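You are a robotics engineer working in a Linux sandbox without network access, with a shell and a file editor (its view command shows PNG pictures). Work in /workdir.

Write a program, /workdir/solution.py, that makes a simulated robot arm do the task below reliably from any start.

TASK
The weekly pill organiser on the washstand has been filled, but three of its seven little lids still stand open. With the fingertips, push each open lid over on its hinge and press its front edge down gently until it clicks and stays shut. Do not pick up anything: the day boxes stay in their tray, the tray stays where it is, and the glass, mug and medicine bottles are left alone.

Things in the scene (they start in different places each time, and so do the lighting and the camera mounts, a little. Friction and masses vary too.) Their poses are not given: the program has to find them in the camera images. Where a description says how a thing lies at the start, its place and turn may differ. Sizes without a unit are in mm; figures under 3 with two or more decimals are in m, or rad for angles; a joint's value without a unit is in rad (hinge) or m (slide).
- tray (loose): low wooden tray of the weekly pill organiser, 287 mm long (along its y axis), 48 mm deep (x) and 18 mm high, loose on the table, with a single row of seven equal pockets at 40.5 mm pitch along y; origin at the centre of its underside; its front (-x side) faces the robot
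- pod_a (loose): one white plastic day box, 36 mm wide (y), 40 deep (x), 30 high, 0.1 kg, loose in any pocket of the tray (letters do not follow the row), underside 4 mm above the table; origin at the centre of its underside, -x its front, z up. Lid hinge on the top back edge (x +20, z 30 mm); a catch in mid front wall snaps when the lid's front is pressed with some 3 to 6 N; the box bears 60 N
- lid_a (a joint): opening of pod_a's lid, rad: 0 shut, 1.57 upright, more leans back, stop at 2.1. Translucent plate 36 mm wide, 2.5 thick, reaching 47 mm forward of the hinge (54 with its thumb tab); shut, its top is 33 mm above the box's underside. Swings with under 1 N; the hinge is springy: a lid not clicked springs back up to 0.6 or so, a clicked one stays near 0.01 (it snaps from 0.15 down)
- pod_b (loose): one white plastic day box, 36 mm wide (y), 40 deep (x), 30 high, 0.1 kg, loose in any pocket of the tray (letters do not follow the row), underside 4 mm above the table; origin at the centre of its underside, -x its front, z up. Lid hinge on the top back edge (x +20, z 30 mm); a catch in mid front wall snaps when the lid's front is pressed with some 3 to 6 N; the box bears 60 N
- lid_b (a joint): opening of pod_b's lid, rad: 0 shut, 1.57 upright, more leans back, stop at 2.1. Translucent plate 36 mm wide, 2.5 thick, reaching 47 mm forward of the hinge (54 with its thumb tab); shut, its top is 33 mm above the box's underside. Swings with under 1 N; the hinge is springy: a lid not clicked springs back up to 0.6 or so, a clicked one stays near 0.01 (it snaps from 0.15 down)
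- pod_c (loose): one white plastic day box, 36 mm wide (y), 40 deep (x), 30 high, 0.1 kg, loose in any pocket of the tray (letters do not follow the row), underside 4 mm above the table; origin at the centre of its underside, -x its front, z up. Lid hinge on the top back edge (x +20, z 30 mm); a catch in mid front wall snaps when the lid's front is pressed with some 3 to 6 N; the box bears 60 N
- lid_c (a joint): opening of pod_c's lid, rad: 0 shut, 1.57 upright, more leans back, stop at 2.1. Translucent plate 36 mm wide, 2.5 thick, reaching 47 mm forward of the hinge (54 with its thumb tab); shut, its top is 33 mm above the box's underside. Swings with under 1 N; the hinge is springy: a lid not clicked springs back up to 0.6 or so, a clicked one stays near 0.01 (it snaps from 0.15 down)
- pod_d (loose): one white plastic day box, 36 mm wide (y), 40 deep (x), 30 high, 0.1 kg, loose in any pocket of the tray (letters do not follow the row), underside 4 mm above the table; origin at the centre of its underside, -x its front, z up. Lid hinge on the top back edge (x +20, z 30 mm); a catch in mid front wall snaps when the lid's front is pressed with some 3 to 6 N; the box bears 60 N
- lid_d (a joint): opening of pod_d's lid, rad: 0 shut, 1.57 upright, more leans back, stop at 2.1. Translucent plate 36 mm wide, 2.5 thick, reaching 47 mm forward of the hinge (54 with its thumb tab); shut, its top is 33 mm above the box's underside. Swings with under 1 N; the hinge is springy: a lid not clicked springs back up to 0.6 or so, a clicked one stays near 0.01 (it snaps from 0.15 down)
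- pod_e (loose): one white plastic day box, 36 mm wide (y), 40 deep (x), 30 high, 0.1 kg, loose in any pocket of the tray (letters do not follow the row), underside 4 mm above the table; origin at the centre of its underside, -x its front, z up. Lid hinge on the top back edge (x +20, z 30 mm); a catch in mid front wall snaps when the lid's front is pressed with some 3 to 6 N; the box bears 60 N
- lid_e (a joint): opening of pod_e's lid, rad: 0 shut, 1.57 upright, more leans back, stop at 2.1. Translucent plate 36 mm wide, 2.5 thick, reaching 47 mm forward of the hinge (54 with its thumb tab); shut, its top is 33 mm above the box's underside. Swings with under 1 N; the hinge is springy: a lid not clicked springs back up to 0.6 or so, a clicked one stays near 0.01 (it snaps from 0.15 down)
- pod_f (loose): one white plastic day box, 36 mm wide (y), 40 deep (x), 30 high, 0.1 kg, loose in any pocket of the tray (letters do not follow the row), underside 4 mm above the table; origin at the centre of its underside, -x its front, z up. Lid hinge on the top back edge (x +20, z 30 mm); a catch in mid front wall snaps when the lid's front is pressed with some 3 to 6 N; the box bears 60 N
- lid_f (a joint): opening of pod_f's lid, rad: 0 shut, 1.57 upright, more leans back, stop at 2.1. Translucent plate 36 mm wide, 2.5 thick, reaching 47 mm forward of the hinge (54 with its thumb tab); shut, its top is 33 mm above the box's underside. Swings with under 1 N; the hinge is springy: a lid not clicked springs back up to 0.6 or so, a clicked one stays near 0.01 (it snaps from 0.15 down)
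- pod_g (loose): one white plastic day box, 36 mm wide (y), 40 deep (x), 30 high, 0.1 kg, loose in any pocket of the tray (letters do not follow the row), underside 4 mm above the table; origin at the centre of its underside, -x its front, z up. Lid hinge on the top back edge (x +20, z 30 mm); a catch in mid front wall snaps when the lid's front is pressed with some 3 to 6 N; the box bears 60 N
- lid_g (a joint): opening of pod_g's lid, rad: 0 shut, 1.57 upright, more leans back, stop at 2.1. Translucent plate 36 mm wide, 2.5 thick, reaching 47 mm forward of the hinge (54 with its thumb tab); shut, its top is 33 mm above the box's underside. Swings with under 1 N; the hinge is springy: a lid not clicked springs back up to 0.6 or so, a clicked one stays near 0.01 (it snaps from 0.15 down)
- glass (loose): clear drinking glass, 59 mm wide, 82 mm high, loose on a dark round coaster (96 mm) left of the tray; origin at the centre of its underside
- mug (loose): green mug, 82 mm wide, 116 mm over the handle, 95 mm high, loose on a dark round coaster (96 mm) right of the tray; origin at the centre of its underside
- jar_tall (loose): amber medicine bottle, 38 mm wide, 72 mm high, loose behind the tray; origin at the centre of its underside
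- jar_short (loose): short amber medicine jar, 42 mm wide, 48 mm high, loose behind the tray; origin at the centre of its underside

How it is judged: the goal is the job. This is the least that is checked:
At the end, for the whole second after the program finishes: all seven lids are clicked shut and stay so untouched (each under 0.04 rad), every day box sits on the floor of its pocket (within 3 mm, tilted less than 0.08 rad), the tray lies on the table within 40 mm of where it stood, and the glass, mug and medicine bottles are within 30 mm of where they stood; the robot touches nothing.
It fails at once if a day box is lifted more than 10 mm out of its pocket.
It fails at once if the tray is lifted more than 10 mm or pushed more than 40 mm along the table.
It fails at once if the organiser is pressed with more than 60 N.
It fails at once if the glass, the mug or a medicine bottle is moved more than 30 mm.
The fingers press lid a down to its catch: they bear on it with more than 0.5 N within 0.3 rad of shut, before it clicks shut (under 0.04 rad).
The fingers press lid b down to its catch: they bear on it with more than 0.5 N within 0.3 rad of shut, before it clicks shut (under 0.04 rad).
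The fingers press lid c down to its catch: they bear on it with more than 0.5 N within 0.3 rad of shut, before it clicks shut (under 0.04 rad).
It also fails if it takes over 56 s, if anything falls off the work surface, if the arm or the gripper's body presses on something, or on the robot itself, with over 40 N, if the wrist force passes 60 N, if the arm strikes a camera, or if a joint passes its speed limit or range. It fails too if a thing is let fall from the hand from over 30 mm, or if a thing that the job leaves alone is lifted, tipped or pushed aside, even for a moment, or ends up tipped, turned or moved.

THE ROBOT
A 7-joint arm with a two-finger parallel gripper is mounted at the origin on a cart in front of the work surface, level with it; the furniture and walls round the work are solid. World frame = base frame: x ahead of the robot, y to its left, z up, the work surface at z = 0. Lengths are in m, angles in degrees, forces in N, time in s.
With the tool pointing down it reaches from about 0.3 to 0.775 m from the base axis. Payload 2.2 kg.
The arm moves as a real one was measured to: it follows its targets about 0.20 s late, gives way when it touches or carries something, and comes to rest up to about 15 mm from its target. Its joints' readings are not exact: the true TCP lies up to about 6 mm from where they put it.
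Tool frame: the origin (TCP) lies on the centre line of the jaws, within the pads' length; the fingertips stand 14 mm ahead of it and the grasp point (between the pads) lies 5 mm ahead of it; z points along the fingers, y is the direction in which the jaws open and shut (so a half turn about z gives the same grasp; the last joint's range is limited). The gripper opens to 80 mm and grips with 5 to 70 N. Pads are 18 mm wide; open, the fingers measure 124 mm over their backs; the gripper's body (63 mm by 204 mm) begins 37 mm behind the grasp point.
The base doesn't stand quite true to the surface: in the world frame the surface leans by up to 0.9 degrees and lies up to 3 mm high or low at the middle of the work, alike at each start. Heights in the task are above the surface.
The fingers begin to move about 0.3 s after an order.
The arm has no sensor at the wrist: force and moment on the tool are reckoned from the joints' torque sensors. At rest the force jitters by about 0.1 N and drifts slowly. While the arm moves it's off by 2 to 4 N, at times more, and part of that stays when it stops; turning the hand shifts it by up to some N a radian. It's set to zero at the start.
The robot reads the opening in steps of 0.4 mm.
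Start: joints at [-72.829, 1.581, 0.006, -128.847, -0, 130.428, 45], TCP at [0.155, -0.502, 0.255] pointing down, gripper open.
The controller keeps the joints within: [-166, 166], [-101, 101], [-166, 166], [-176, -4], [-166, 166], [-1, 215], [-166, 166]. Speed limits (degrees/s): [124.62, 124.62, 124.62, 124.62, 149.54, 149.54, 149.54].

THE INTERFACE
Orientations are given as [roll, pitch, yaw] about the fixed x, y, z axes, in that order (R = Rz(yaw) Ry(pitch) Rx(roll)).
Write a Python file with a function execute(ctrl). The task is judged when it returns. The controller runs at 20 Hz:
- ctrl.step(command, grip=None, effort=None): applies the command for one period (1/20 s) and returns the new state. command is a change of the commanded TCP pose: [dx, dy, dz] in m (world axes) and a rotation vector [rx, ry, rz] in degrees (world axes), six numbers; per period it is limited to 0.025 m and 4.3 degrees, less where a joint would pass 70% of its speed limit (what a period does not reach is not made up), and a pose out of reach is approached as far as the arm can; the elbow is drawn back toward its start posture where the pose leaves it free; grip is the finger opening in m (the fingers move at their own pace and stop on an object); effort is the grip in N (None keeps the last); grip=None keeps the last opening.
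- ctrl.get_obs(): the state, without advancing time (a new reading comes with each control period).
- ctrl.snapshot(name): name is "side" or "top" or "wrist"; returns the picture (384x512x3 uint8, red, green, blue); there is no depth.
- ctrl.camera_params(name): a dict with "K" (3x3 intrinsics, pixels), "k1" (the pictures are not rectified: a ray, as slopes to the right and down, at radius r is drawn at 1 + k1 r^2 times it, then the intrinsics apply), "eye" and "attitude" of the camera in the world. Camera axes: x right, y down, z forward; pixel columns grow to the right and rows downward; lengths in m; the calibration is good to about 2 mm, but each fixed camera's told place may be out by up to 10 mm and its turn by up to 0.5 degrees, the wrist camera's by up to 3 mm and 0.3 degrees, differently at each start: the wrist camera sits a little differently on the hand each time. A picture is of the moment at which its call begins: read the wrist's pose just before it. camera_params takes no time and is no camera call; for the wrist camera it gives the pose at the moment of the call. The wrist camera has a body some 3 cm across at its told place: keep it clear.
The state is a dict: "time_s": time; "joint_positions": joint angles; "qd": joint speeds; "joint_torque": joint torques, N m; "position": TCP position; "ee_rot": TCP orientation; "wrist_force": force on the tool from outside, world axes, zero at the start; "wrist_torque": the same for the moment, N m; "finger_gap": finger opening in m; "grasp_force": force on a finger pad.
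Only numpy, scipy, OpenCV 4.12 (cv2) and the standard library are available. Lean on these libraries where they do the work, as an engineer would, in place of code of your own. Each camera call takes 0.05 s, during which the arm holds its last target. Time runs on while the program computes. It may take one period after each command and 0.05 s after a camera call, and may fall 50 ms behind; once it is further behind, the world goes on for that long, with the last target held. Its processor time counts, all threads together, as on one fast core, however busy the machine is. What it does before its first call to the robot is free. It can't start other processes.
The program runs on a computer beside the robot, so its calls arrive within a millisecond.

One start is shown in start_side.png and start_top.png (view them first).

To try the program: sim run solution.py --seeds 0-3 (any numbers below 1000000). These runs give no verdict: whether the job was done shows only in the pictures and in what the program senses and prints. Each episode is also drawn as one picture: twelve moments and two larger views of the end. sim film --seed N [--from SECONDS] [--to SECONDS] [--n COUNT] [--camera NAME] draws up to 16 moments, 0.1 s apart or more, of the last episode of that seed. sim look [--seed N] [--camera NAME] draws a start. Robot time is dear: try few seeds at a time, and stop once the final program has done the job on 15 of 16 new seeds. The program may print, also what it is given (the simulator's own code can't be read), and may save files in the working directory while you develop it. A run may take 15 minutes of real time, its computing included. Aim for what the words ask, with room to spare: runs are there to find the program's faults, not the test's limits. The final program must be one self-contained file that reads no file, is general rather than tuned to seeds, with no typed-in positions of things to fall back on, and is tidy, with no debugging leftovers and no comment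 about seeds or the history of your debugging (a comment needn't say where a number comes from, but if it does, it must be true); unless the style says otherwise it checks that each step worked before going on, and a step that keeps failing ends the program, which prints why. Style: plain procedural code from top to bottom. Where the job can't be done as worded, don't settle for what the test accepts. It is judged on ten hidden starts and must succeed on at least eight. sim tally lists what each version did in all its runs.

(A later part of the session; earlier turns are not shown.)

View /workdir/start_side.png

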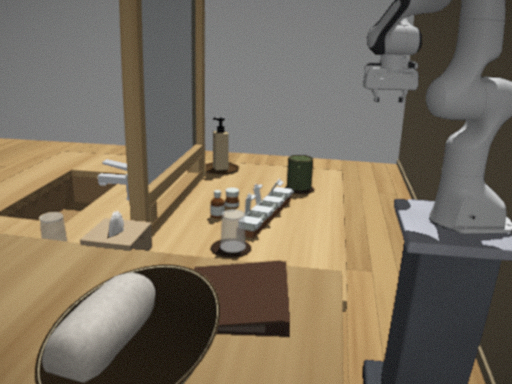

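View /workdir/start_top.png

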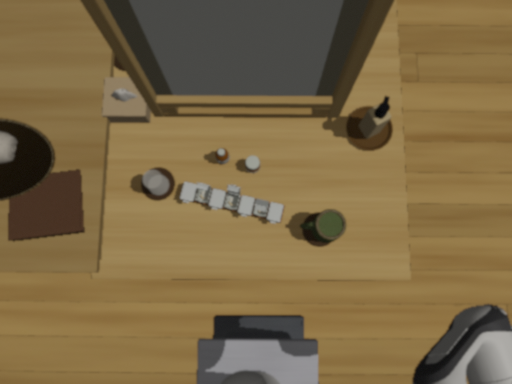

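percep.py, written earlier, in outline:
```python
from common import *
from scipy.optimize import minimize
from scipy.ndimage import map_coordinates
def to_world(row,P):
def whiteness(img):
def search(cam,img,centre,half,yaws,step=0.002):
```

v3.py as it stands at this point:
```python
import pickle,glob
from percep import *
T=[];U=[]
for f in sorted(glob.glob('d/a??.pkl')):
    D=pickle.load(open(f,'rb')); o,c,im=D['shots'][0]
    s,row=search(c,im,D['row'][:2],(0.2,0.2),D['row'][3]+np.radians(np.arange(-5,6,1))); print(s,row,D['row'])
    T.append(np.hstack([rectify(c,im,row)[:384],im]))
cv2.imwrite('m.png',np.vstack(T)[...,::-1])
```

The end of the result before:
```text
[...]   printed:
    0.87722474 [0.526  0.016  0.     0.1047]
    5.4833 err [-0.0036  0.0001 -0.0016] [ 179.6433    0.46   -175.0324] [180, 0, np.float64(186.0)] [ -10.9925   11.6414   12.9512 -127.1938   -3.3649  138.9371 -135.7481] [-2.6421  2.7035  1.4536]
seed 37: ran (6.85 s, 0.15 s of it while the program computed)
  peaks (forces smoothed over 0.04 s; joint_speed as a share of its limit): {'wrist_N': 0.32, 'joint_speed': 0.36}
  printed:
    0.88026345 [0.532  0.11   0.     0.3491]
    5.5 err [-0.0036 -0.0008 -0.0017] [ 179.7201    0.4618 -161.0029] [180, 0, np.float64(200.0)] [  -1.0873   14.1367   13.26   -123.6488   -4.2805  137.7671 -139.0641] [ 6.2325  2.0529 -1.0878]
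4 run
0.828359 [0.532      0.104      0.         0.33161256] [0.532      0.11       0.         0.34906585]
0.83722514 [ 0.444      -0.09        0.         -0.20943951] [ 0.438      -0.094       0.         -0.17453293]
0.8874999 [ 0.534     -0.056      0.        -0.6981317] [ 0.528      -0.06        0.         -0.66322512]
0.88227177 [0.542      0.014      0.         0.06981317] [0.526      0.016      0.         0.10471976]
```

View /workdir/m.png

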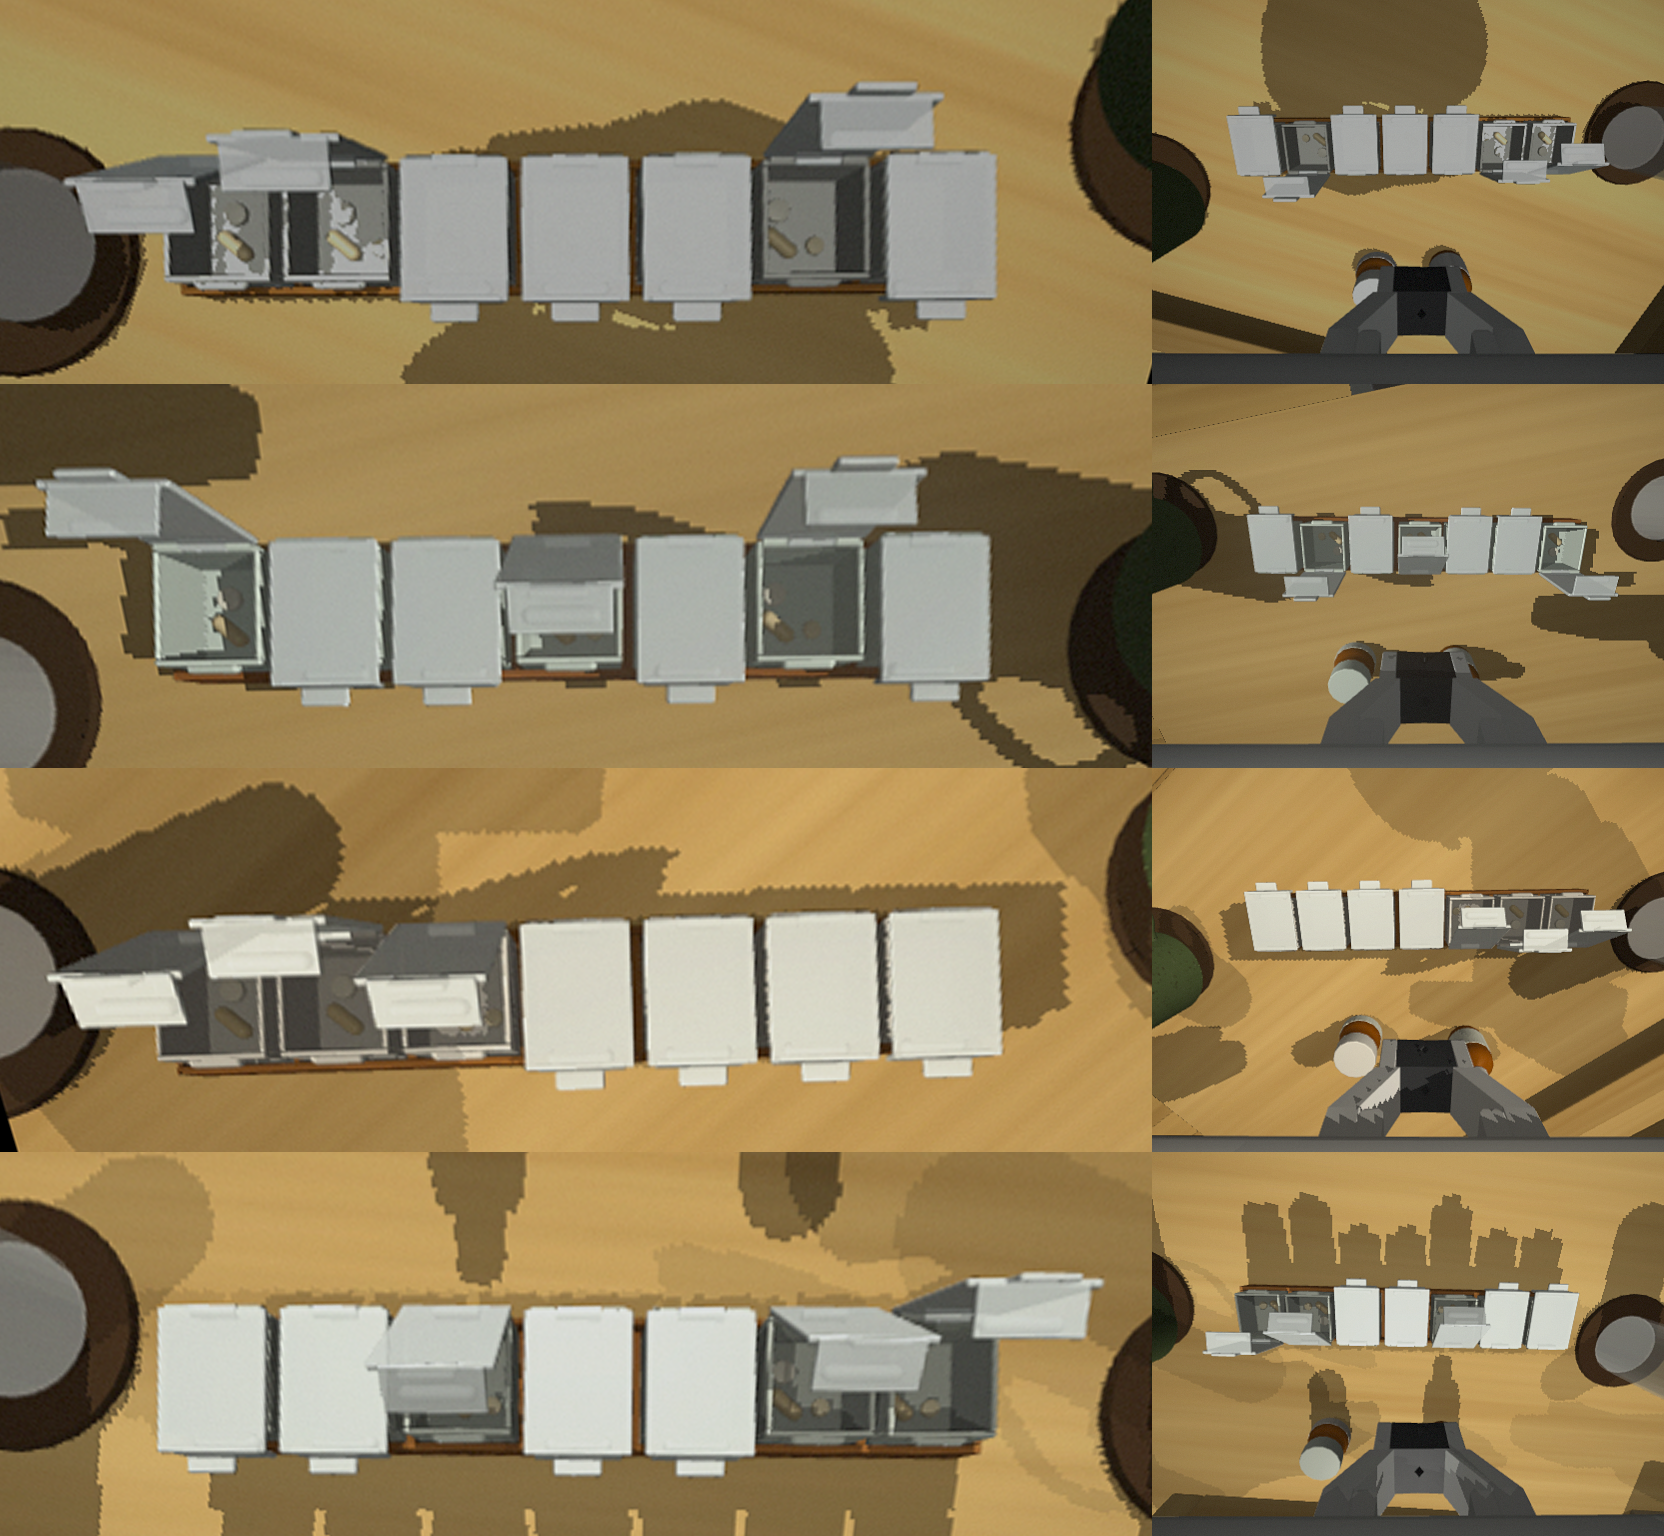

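```bash
cd /workdir; cat >> percep.py <<'E'
def sample(cam,img,P):
    uv=project(cam,P); return map_coordinates(img,[uv[...,1],uv[...,0]],order=1,mode='nearest')
def tabs(cam,img,row):
    P=np.array([[[x,y0+y,0.036] for x in np.linspace(-0.032,-0.027,4) for y in np.linspace(-0.004,0.004,4)] for y0 in POCKETS])
    return sample(cam,whiteness(img),to_world(row,P)).mean(1)
def outline():
    E=[(-0.027,y,-1,0) for y in (-0.016,-0.0135,-0.011,0.011,0.0135,0.016)]
    E+=[(-0.034,y,-1,0) for y in (-0.005,0,0.005)]
    E+=[(0.020,y,1,0) for y in np.linspace(-0.015,0.015,7)]
    E+=[(x,s*0.018,0,s) for x in np.linspace(-0.025,0.015,9) for s in (-1,1)]
    E=np.array(E); z=np.zeros((len(E),1))
    return np.hstack([E[:,:2],z+0.037]),np.hstack([E[:,2:],z])
def refine(cam,img,row,shut):
    P,N=outline(); P=P+np.outer(POCKETS[shut],[0,1,0])[:,None]
    unit=np.array([0.001,0.001,0.002,0.008])
    for blur,gap in ((2.0,0.002),(0.7,0.0007)):
        b=cv2.GaussianBlur(img[...,2].astype(np.float32),(0,0),blur)
        Q=np.stack([P-gap*N,P+gap*N])
        def cost(v):
            i,o=sample(cam,b,to_world(row+v*unit,Q)); return -np.mean((i-o)/(i+o+10))
        r=minimize(cost,np.zeros(4),method='Nelder-Mead',options=dict(initial_simplex=np.vstack([np.zeros(4),1.5*np.eye(4)]),xatol=0.05,fatol=1e-3))
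        row=row+r.x*unit
    return row,-r.fun
def survey_fit(c,im,row):
    s,row=search(c,im,row[:2],(0.2,0.2),row[3]+np.radians(np.arange(-5,6,1)))
    for _ in range(2):
        t=tabs(c,im,row); row,q=refine(c,im,row,t>0.5)
    return row,tabs(c,im,row),q
E
cat > v3.py <<'E'
import pickle,glob,time
from percep import *
np.set_printoptions(precision=4,suppress=True)
T=[]
for f in sorted(glob.glob('d/a??.pkl')):
    D=pickle.load(open(f,'rb')); o,c,im=D['shots'][0]
    t0=time.time(); row,t,q=survey_fit(c,im,D['row']); print(row,t,q,time.time()-t0)
    r=rectify(c,im,row).copy()
    for y in POCKETS[t>0.5]:
        for p in outline()[0]: cv2.circle(r,(int(round((0.19-y-p[1])/0.00033)),int(round((0.07-p[0])/0.00033))),1,(255,0,0),-1)
    T.append(r)
cv2.imwrite('m.png',np.vstack(T)[...,::-1])
E
python3 v3.py
cat > mot.py <<'E'
LOG=[]
def tick(ctrl,arm,p,e,trim=True):
    R=rot(e); tgt=p+arm['bias']
    o=ctrl.step(np.r_[tgt-arm['cmd'],(R*rot(arm['e']).inv()).as_rotvec(degrees=True)],grip=0.0,effort=20)
    arm['cmd'],arm['p'],arm['e']=tgt,p,np.array(e,float); arm['past']=arm['past'][1:]+[p]
    if trim:
        sp=np.linalg.norm(p-arm['past'][0])/0.2
        arm['bias']=np.clip(arm['bias']+0.12/(1+(sp/0.05)**2)*(arm['past'][0]-o['position']),-0.02,0.02)
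    LOG.append(np.r_[o['time_s'],p,tgt,o['position'],o['wrist_force'],o['ee_rot']])
    return o
def glide(ctrl,arm,pts,e,T,hold=0):
    pts=np.vstack([arm['p'],pts]); e0=arm['e']; d=np.r_[0,np.cumsum(np.linalg.norm(np.diff(pts,axis=0),axis=1)+1e-9)]
    n=int(T*20)
    for i in range(1,n+1):
        t=i/n; s=t*t*(3-2*t)
        o=tick(ctrl,arm,np.array([np.interp(s*d[-1],d,pts[:,k]) for k in range(3)]),e0+(np.array(e)-e0)*s)
    for i in range(int(hold*20)): o=tick(ctrl,arm,arm['p'],e)
    return o
def execute(ctrl):
    np.set_printoptions(precision=4,suppress=True)
    D={'shots':[],'marks':[]}
    D['top']=(ctrl.camera_params('top'),ctrl.snapshot('top'))
    s,row=search(*D['top'],(0.55,0),(0.25,0.4),np.radians(np.arange(-50,51,2))); D['row0']=row
    o=ctrl.get_obs(); e=o['ee_rot'].copy(); e[0]%=360
    arm=dict(cmd=o['position'].copy(),p=o['position'].copy(),e=e,bias=np.zeros(3),past=[o['position'].copy()]*5)
    az=lambda p:np.degrees(np.arctan2(p[1],p[0]))
    p=to_world(row,[0.026,0,0.19]); se=[180,0,min(180+np.degrees(row[3]),200+az(p))]; sp=p
    def look(T):
        o=glide(ctrl,arm,[sp],se,T,0.5); c=ctrl.camera_params('wrist'); im=ctrl.snapshot('wrist'); D['shots'].append((o,c,im)); return c,im
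    c,im=look(4.5); row,t,q=survey_fit(c,im,row); print(row,t,q); D['row']=row
    todo=np.flatnonzero(t<0.5)
    for k in todo:
        y=POCKETS[k]; yaw=min(180,200+az(to_world(row,[0,y,0]))); dl=np.radians(yaw-180)-row[3]
        reach=0.009*abs(np.cos(dl))+0.015*abs(np.sin(dl)); e=[180,0,yaw]
        W=lambda x,z:to_world(row,[x+reach,y,z+0.014])
        glide(ctrl,arm,[W(0.057,0.105)],e,1.3,0.2)
        glide(ctrl,arm,[W(0.057,0.068)],e,0.6,0.1)
        o=glide(ctrl,arm,[W(-0.014,0.068)],e,1.3,0.2); D['marks'].append(o['time_s'])
        glide(ctrl,arm,[W(-0.014,0.105)],e,0.5)
    c,im=look(1.2); print(survey_fit(c,im,row))
    e=[174,0,90+np.degrees(row[3])]; off=rot(e).apply([0,-0.015,0.014])
    glide(ctrl,arm,[to_world(row,[0,0,0.15])],e,1.7)
    for k in todo:
        y=POCKETS[k]
        W=lambda x,z:to_world(row,[x,y,z])-off
        A=lambda a:W(0.02-0.038*np.cos(a)+0.003*np.sin(a),0.034+0.038*np.sin(a)+0.003*np.cos(a))
        glide(ctrl,arm,[W(0.003,0.095)],e,1.1,0.1)
        o=glide(ctrl,arm,[A(a) for a in np.linspace(1.0,0.3,8)],e,1.3,0.4)
        f0=o['wrist_force'][2]; D['marks'].append(o['time_s']); p=arm['p']
        for i in range(60):
            z=A(0.3)[2]-0.0006*(i+1); a=np.clip(0.3-0.0006*(i+1)/0.038,0,1)
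            o=tick(ctrl,arm,np.r_[A(a)[:2],z],e,False)
            if o['wrist_force'][2]-f0>10: break
        for i in range(6): o=tick(ctrl,arm,arm['p'],e,False)
        print(k,o['time_s'],'height',o['position'][2]-A(0)[2],'xy',o['position'][:2]-A(0)[:2],'F',o['wrist_force'][2]-f0)
        D['shots'].append((o,ctrl.camera_params('wrist'),ctrl.snapshot('wrist')))
        p=arm['p']
        for i in range(8): tick(ctrl,arm,p+[0,0,0.0002*(i+1)*(i+2)],e,False)
        glide(ctrl,arm,[W(-0.018,0.095)],e,0.5)
    c,im=look(2); print(survey_fit(c,im,row))
    D['log']=np.array(LOG)
    pickle.dump(D,open('d/b%02d.pkl'%len(glob.glob('d/b??.pkl')),'wb'))
E
(echo "import pickle,glob"; cat common.py; tail -n +2 percep.py; cat mot.py) > p3.py; sim run p3.py --seeds 1
```

View /workdir/m.png

```text
[ 0.53    0.1037 -0.0008  0.3373] [1. 0. 1. 1. 1. 0. 0.] 0.30341556668281555 0.4606435298919678
[ 0.4429 -0.0872 -0.0005 -0.2016] [1. 0. 1. 0. 1. 1. 0.] 0.2337314784526825 0.450336217880249
[ 0.5326 -0.0548  0.0018 -0.6664] [1. 1. 1. 1. 0. 0. 0.] 0.2882855236530304 0.5389723777770996
[ 0.5395  0.0129 -0.      0.0615] [0. 0. 1. 1. 0. 1. 1.] 0.27829474210739136 0.5105247497558594
seed 1: ran (43.76 s, 0.31 s of it while the program computed)
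  peaks (forces smoothed over 0.04 s; joint_speed as a share of its limit): {'wrist_N': 11.78, 'joint_speed': 0.5}
  printed:
    [ 0.5964  0.0207  0.002  -0.1132] [0. 1. 1. 1. 0. 1. 0.] 0.27946603298187256
    (array([ 0.5962,  0.0354,  0.0085, -0.1035]), array([0.    , 0.4273, 0.2234, 0.1346, 0.    , 0.    , 0.    ],
          dtype=float32), np.float64(0.10161048918962479))
    0 26.3583 height -0.0025974617426123836 xy [-0.0009 -0.0001] F 5.8216088371146375
    4 33.0583 height -0.0021550084079620183 xy [-0.0007  0.001 ] F 10.998146653681475
    6 38.9083 height -0.0014069623377627322 xy [-0.0004  0.0001] F 5.050328020612754
    (array([ 0.5962,  0.0205,  0.0018, -0.1125]), array([1., 1., 1., 1., 1., 1., 1.], dtype=float32), np.float64(0.2623702585697174))
seed 1 drawn, picture: /workdir/pics/film_8_1.png
1 run
```

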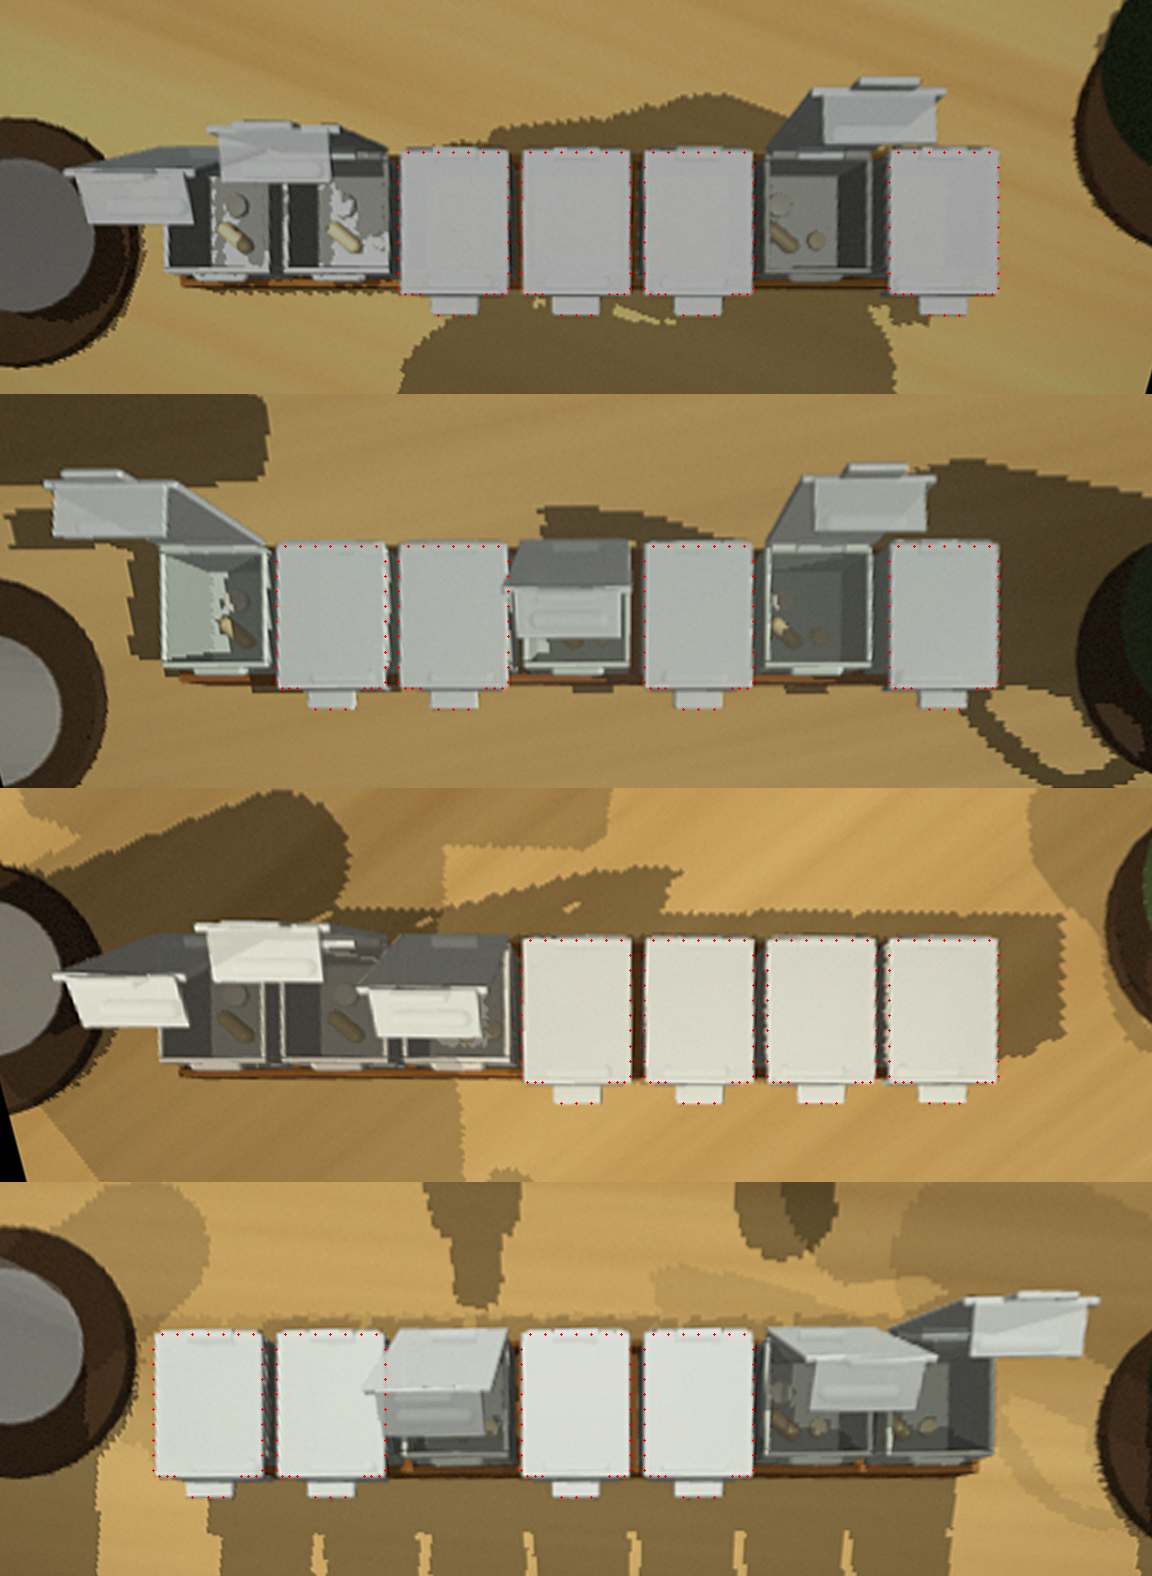

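```bash
cd /workdir; python3 -c "import matplotlib" ; cat > v4.py <<'E'
import pickle,sys
from percep import *
np.set_printoptions(precision=1,suppress=True,linewidth=200)
D=pickle.load(open(sys.argv[1],'rb')); L=D['log']; row=D['row']
for t in D['marks'][3:]:
    s=L[(L[:,0]>t-1.5)&(L[:,0]<t+3.8)][::2]
    print('t, refz, cmdz, z, ex, ey, F')
    print(np.c_[s[:,0],1e3*s[:,[3,6,9]],1e3*(s[:,7:9]-s[:,1:3]),s[:,10:13]])
S=D['shots']
cv2.imwrite('m.png',np.vstack([np.hstack([rectify(S[i][1],S[i][2],row)[:384],S[j][2]]) for i,j in ((0,2),(1,3),(5,4))])[...,::-1])
E
python3 v4.py d/b00.pkl
```

View /workdir/m.png

View /workdir/pics/film_8_1.png

```text
t, refz, cmdz, z, ex, ey, F
[[ 22.9 107.2 106.4 112.2  -3.9   1.6  -5.1  12.2   1.5]
 [ 23.  102.8 102.  110.9  -2.1   3.4  -5.   12.6   2. ]
 [ 23.1  97.5  96.6 108.2  -1.    4.   -5.7  13.3   2.5]
 [ 23.2  91.6  90.6 103.8  -0.4   3.7  -5.2  12.8   2.4]
 [ 23.3  85.4  84.3  98.3  -0.2   2.9  -4.2  12.7   2.1]
 [ 23.4  81.9  80.7  92.    4.4   1.8  -4.5  12.    2. ]
 [ 23.5  78.   76.8  85.8   8.1   0.9  -4.   12.3   1.4]
 [ 23.6  73.9  72.7  80.8  10.8   0.3  -4.   12.8   1.1]
 [ 23.7  70.2  69.1  76.6  11.8  -0.1  -3.7  12.5   1.1]
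 [ 23.8  67.4  66.4  72.8  11.   -0.2  -3.3  12.    1.3]
 [ 23.9  65.8  65.   69.7   9.4  -0.   -3.1  11.5   1.3]
 [ 24.   65.6  64.8  67.5   7.4   0.2  -2.5  11.8   0.4]
 [ 24.1  65.6  64.8  66.    6.    0.3  -2.9  11.7  -0.1]
 [ 24.2  65.6  64.7  65.1   5.    0.3  -3.3  11.8   0.6]
 [ 24.3  65.6  64.9  64.3   4.1   0.2  -3.4  12.    0.9]
 [ 24.4  65.   64.6  63.6   3.5   0.1  -3.6  12.    0.7]
 [ 24.5  63.8  63.4  62.9   3.1  -0.1  -3.8  12.2   0.6]
 [ 24.6  62.6  62.2  62.2   2.6  -0.2  -3.4  12.3   0.5]
 [ 24.7  61.4  61.   61.6   2.2  -0.3  -3.2  12.3   0.4]
 [ 24.8  60.2  59.8  61.    1.8  -0.3  -3.3  12.5   0.7]
 [ 24.9  59.   58.6  60.4   1.5  -0.3  -3.4  11.9   0.9]
 [ 25.   57.8  57.4  59.9   1.1  -0.4  -3.   12.2   0.5]
 [ 25.1  56.6  56.2  59.4   0.7  -0.3  -3.1  12.    0.5]
 [ 25.2  55.4  55.   59.    0.4  -0.3  -2.6  12.2   1.4]
 [ 25.3  54.2  53.8  58.9   0.6  -0.3  -2.9  12.4   2.2]
 [ 25.4  53.   52.6  58.9   0.6  -0.3  -3.1  12.5   2.8]
 [ 25.5  51.8  51.4  58.7   0.6  -0.3  -3.4  12.5   3.7]
 [ 25.6  50.6  50.2  58.7   0.6  -0.3  -3.7  12.6   4.3]
 [ 25.7  49.4  49.   58.6   0.6  -0.3  -3.8  12.6   4.8]
 [ 25.8  48.2  47.8  58.2   0.5  -0.2  -3.5  12.7   4.5]
 [ 25.9  47.   46.6  57.    0.2  -0.3  -3.4  12.9   3.2]
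 [ 26.   45.8  45.4  54.4  -0.4  -0.1  -2.5  12.5   1.5]
 [ 26.1  44.6  44.2  51.6  -1.   -0.2  -7.7  12.6  12.5]
 [ 26.2  44.6  44.2  51.9  -0.8  -0.2  -5.7  11.8   6.2]
 [ 26.3  44.6  44.2  51.9  -0.8  -0.1  -5.4  12.    6.4]
 [ 26.4  44.6  44.2  51.9  -0.9  -0.1  -5.3  12.    6.5]
 [ 26.5  45.8  45.4  51.9  -0.8  -0.2  -5.5  11.9   6.7]
 [ 26.6  48.6  48.2  51.8  -0.9  -0.1  -5.5  11.9   6.7]
 [ 26.7  53.   52.6  51.9  -0.8  -0.1  -5.6  11.9   6. ]
 [ 26.8  59.   58.6  52.1  -0.7  -0.1  -4.8  11.6   3.2]
 [ 26.9  64.5  64.1  52.5  -0.6  -0.3  -3.9  11.3   0. ]
 [ 27.   77.8  77.5  53.6  -0.1  -0.7  -4.4  11.5  -1.7]
 [ 27.1  93.6  93.6  58.4   1.9  -1.4  -4.2  10.4  -2.2]
 [ 27.2 106.9 107.   68.7   4.2  -1.6  -4.4  10.2  -2.9]
 [ 27.3 112.5 112.8  83.5   6.6  -1.7  -5.   11.2  -2.8]
 [ 27.4 112.5 113.6  98.3   7.4  -5.4  -5.   12.4  -1.4]
 [ 27.5 112.5 114.8 107.8   4.7 -14.8  -5.2  10.5  -1.4]
 [ 27.6 112.5 115.  111.3   0.  -26.   -5.4   9.9  -0.6]
 [ 27.7 112.5 115.1 111.2  -4.4 -35.6  -4.8   9.6   0.1]
 [ 27.8 112.5 115.1 111.   -7.8 -40.8  -4.9  10.5   1. ]
 [ 27.9 112.5 115.1 111.  -10.9 -41.6  -4.5  11.1  -1.4]
 [ 28.  112.5 115.1 111.4 -14.1 -39.1  -4.3  10.2   0.5]]
t, refz, cmdz, z, ex, ey, F
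[[ 28.8 107.2 107.3 113.8  -6.1   0.7  -5.3  10.4  -0.4]
 [ 28.9 102.8 102.6 111.6  -4.4   0.2  -5.4  11.2  -0. ]
 [ 29.   97.5  97.2 108.1  -3.2  -0.2  -4.2  11.5  -0.8]
 [ 29.1  91.6  91.2 103.5  -2.8  -0.4  -3.6  12.1   0.1]
 [ 29.2  85.4  84.9  98.   -2.8  -0.7  -3.2  13.1  -0.2]
 [ 29.3  81.9  81.3  92.3   1.7  -1.4  -3.8  12.6   0. ]
 [ 29.4  78.   77.4  86.6   5.4  -1.9  -4.8  11.8   0.7]
 [ 29.5  73.9  73.2  81.7   8.1  -2.3  -4.5  11.6   0.5]
 [ 29.6  70.2  69.6  77.5   9.6  -2.6  -3.7  12.4   1.5]
 [ 29.7  67.4  66.8  73.7   9.4  -2.8  -3.7  11.7   1.6]
 [ 29.8  65.8  65.2  70.5   8.1  -2.7  -4.5  11.    1.1]
 [ 29.9  65.6  64.9  67.9   6.2  -2.3  -3.9  10.6   0.8]
 [ 30.   65.6  64.8  66.4   4.9  -1.9  -3.6  10.9   0.3]
 [ 30.1  65.6  64.7  65.7   4.1  -1.5  -4.2  10.4   0.9]
 [ 30.2  65.6  64.7  65.1   3.4  -0.9  -4.4  10.6   0.9]
 [ 30.3  65.   64.2  64.4   2.8  -0.3  -4.   11.1   0.5]
 [ 30.4  63.8  63.   63.9   2.6   0.   -4.   11.3   0.5]
 [ 30.5  62.6  61.8  63.3   2.2   0.3  -3.5  11.9   0.4]
 [ 30.6  61.4  60.6  62.7   1.9   0.5  -3.5  12.2   0.5]
 [ 30.7  60.2  59.4  62.1   1.5   0.7  -3.5  12.3   0.4]
 [ 30.8  59.   58.2  61.6   1.1   0.7  -3.4  12.7   0.2]
 [ 30.9  57.8  57.   61.    0.8   0.7  -3.1  12.4   0.7]
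 [ 31.   56.6  55.8  60.2   0.6   0.8  -3.1  12.4   0.6]
 [ 31.1  55.4  54.6  59.2   0.4   0.8  -3.6  12.    2.2]
 [ 31.2  54.2  53.4  59.2   0.7   0.8  -4.5  12.1   3.1]
 [ 31.3  53.   52.2  59.2   0.6   0.8  -4.5  12.    3.6]
 [ 31.4  51.8  51.   59.1   0.6   0.8  -4.6  11.9   4. ]
 [ 31.5  50.6  49.8  59.1   0.6   0.8  -4.9  11.9   4.8]
 [ 31.6  49.4  48.6  58.9   0.5   0.8  -4.8  11.8   4.5]
 [ 31.7  48.2  47.4  58.1   0.3   0.8  -4.9  12.2   3.5]
 [ 31.8  47.   46.2  56.   -0.2   0.9  -4.4  12.4   1.5]
 [ 31.9  45.8  45.   52.6  -1.    0.9  -5.8  12.1   5.6]
 [ 32.   44.6  43.8  52.6  -0.7   0.9  -6.9  12.4   5.9]
 [ 32.1  43.4  42.6  52.6  -0.7   0.9  -7.1  12.3   5.9]
 [ 32.2  42.2  41.4  52.6  -0.7   0.9  -7.2  12.3   5.7]
 [ 32.3  41.   40.2  52.5  -0.7   0.9  -7.3  12.2   6.4]
 [ 32.4  39.8  39.   52.5  -0.7   1.   -7.8  12.2   7.2]
 [ 32.5  38.6  37.8  52.5  -0.7   0.9  -8.2  12.3   8.2]
 [ 32.6  37.4  36.6  52.4  -0.7   1.   -8.5  12.2   8.9]
 [ 32.7  36.2  35.4  52.4  -0.7   0.9  -8.8  12.1   9.6]
 [ 32.8  35.   34.2  52.3  -0.7   0.9  -9.2  12.1  10.6]
 [ 32.9  35.   34.2  52.3  -0.7   1.   -9.4  12.   11.2]
 [ 33.   35.   34.2  52.3  -0.7   1.   -9.5  12.1  11.4]
 [ 33.1  35.   34.2  52.3  -0.7   1.   -9.5  12.   11.4]
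 [ 33.2  36.2  35.4  52.2  -0.8   1.   -9.5  12.1  11.4]
 [ 33.3  39.   38.2  52.3  -0.7   0.9  -9.6  12.   11.5]
 [ 33.4  43.4  42.6  52.3  -0.7   1.   -9.6  12.   11.4]
 [ 33.5  49.4  48.6  52.4  -0.7   1.   -9.4  12.1   9.5]
 [ 33.6  55.9  54.5  52.6  -0.6   1.   -8.5  12.2   6.1]
 [ 33.7  71.6  69.5  52.9  -0.4   1.   -6.9  12.4   1.4]
 [ 33.8  90.2  88.1  54.8   0.4   1.   -6.7  12.7  -1.9]
 [ 33.9 105.9 103.8  62.6   2.9   1.2  -6.8  11.6  -2.8]]
t, refz, cmdz, z, ex, ey, F
[[ 35.5 107.2 106.7 112.6  -4.2  -0.3  -6.9  11.1   1.4]
 [ 35.6 102.8 102.2 110.5  -2.4  -0.4  -6.5  11.5   1.4]
 [ 35.7  97.5  96.9 107.1  -1.5  -0.4  -6.   11.6   1.4]
 [ 35.8  91.6  91.  102.7  -1.3  -0.6  -5.9  11.6   2.1]
 [ 35.9  85.4  84.9  97.5  -1.6  -0.8  -5.5  12.6   2.1]
 [ 36.   81.9  81.3  91.8   2.7  -1.6  -5.4  11.6   2.4]
 [ 36.1  78.   77.4  86.2   6.2  -2.2  -5.3  11.2   2.2]
 [ 36.2  73.9  73.3  81.6   8.9  -2.2  -5.6  11.3   1.4]
 [ 36.3  70.2  69.7  77.4  10.1  -1.4  -5.7  11.7   1.7]
 [ 36.4  67.4  66.8  73.6   9.6  -0.5  -5.3  11.5   2.1]
 [ 36.5  65.8  65.3  70.4   8.2   0.   -5.3  10.9   2. ]
 [ 36.6  65.6  65.   67.8   6.3   0.3  -4.3  11.    0.2]
 [ 36.7  65.6  64.9  66.3   5.    0.3  -4.4  10.8   0.6]
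 [ 36.8  65.6  64.8  65.5   4.2   0.4  -4.   10.7   0.6]
 [ 36.9  65.6  64.8  64.9   3.6   0.5  -4.1  10.5   0.7]
 [ 37.   65.   64.4  64.3   3.2   0.5  -3.8  10.4   1.1]
 [ 37.1  63.8  63.2  63.8   3.    0.5  -3.8  10.3   1.3]
 [ 37.2  62.6  62.   63.1   2.6   0.4  -3.9  10.4   0.8]
 [ 37.3  61.4  60.8  62.3   2.2   0.3  -3.9  10.5   0.6]
 [ 37.4  60.2  59.6  61.8   1.8   0.3  -3.6  10.6   0.7]
 [ 37.5  59.   58.4  61.2   1.5   0.2  -3.3  10.7   0.5]
 [ 37.6  57.8  57.2  60.6   1.1   0.1  -3.4  10.9   0.5]
 [ 37.7  56.6  56.   60.    0.7  -0.   -3.4  10.7   0.3]
 [ 37.8  55.4  54.8  59.6   0.8   0.   -3.6  10.7   1.7]
 [ 37.9  54.2  53.6  59.6   0.9   0.   -3.9  10.8   2.2]
 [ 38.   53.   52.4  59.5   0.8   0.   -4.1  10.9   2.9]
 [ 38.1  51.8  51.2  59.4   0.8   0.   -4.2  10.9   3.5]
 [ 38.2  50.6  50.   59.4   0.8   0.   -4.4  10.8   4.2]
 [ 38.3  49.4  48.8  59.3   0.8  -0.   -4.3  10.8   4.5]
 [ 38.4  48.2  47.6  58.7   0.6   0.   -3.9  10.4   3.8]
 [ 38.5  47.   46.4  57.    0.2   0.1  -3.5  10.5   2.1]
 [ 38.6  45.8  45.2  53.7  -0.6   0.   -3.5  11.2   0.5]
 [ 38.7  45.2  44.6  53.1  -0.4   0.1  -5.1  10.9   5.6]
 [ 38.8  45.2  44.6  53.   -0.4   0.1  -5.3  11.    5.9]
 [ 38.9  45.2  44.6  53.1  -0.4   0.1  -5.2  11.    5.9]
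 [ 39.   45.6  45.   53.1  -0.4   0.1  -5.2  11.    5.9]
 [ 39.1  47.6  47.   53.1  -0.4   0.1  -5.2  11.    5.9]
 [ 39.2  51.2  50.6  53.1  -0.4   0.1  -5.2  11.    5.9]
 [ 39.3  56.4  55.8  53.1  -0.4   0.1  -5.2  11.    5. ]
 [ 39.4  61.   60.5  53.3  -0.3   0.1  -4.9  11.    2. ]
 [ 39.5  71.   70.3  53.7  -0.1   0.1  -4.4  11.2  -0. ]
 [ 39.6  86.   85.6  55.9   0.9   0.3  -4.   11.5  -1.5]
 [ 39.7 101.  100.8  63.2   3.3   0.8  -5.6  11.8  -2.1]
 [ 39.8 111.  110.9  76.    5.6   1.4  -4.9  12.7  -2.7]
 [ 39.9 112.6 113.   91.3   7.6   2.1  -6.3  11.5  -0.7]
 [ 40.  113.7 115.3 104.    8.4   3.8  -4.9  11.6  -1. ]
 [ 40.1 115.8 118.7 110.3   7.1   6.3  -4.5  11.3  -0.6]
 [ 40.2 118.7 121.9 112.4   4.7   9.5  -5.3  12.   -0.3]
 [ 40.3 122.5 125.9 113.3   2.6  11.9  -5.7  12.4  -1.6]
 [ 40.4 126.8 130.5 115.1   1.3  13.2  -6.4  13.4  -0.4]
 [ 40.5 131.7 135.7 118.3   0.8  13.4  -6.4  12.7  -0.8]
 [ 40.6 137.  141.3 123.    0.9  13.1  -5.3  12.2  -0.2]]
Traceback (most recent call last):
  File "<string>", line 1, in <module>
    import matplotlib
ModuleNotFoundError: No module named 'matplotlib'
```

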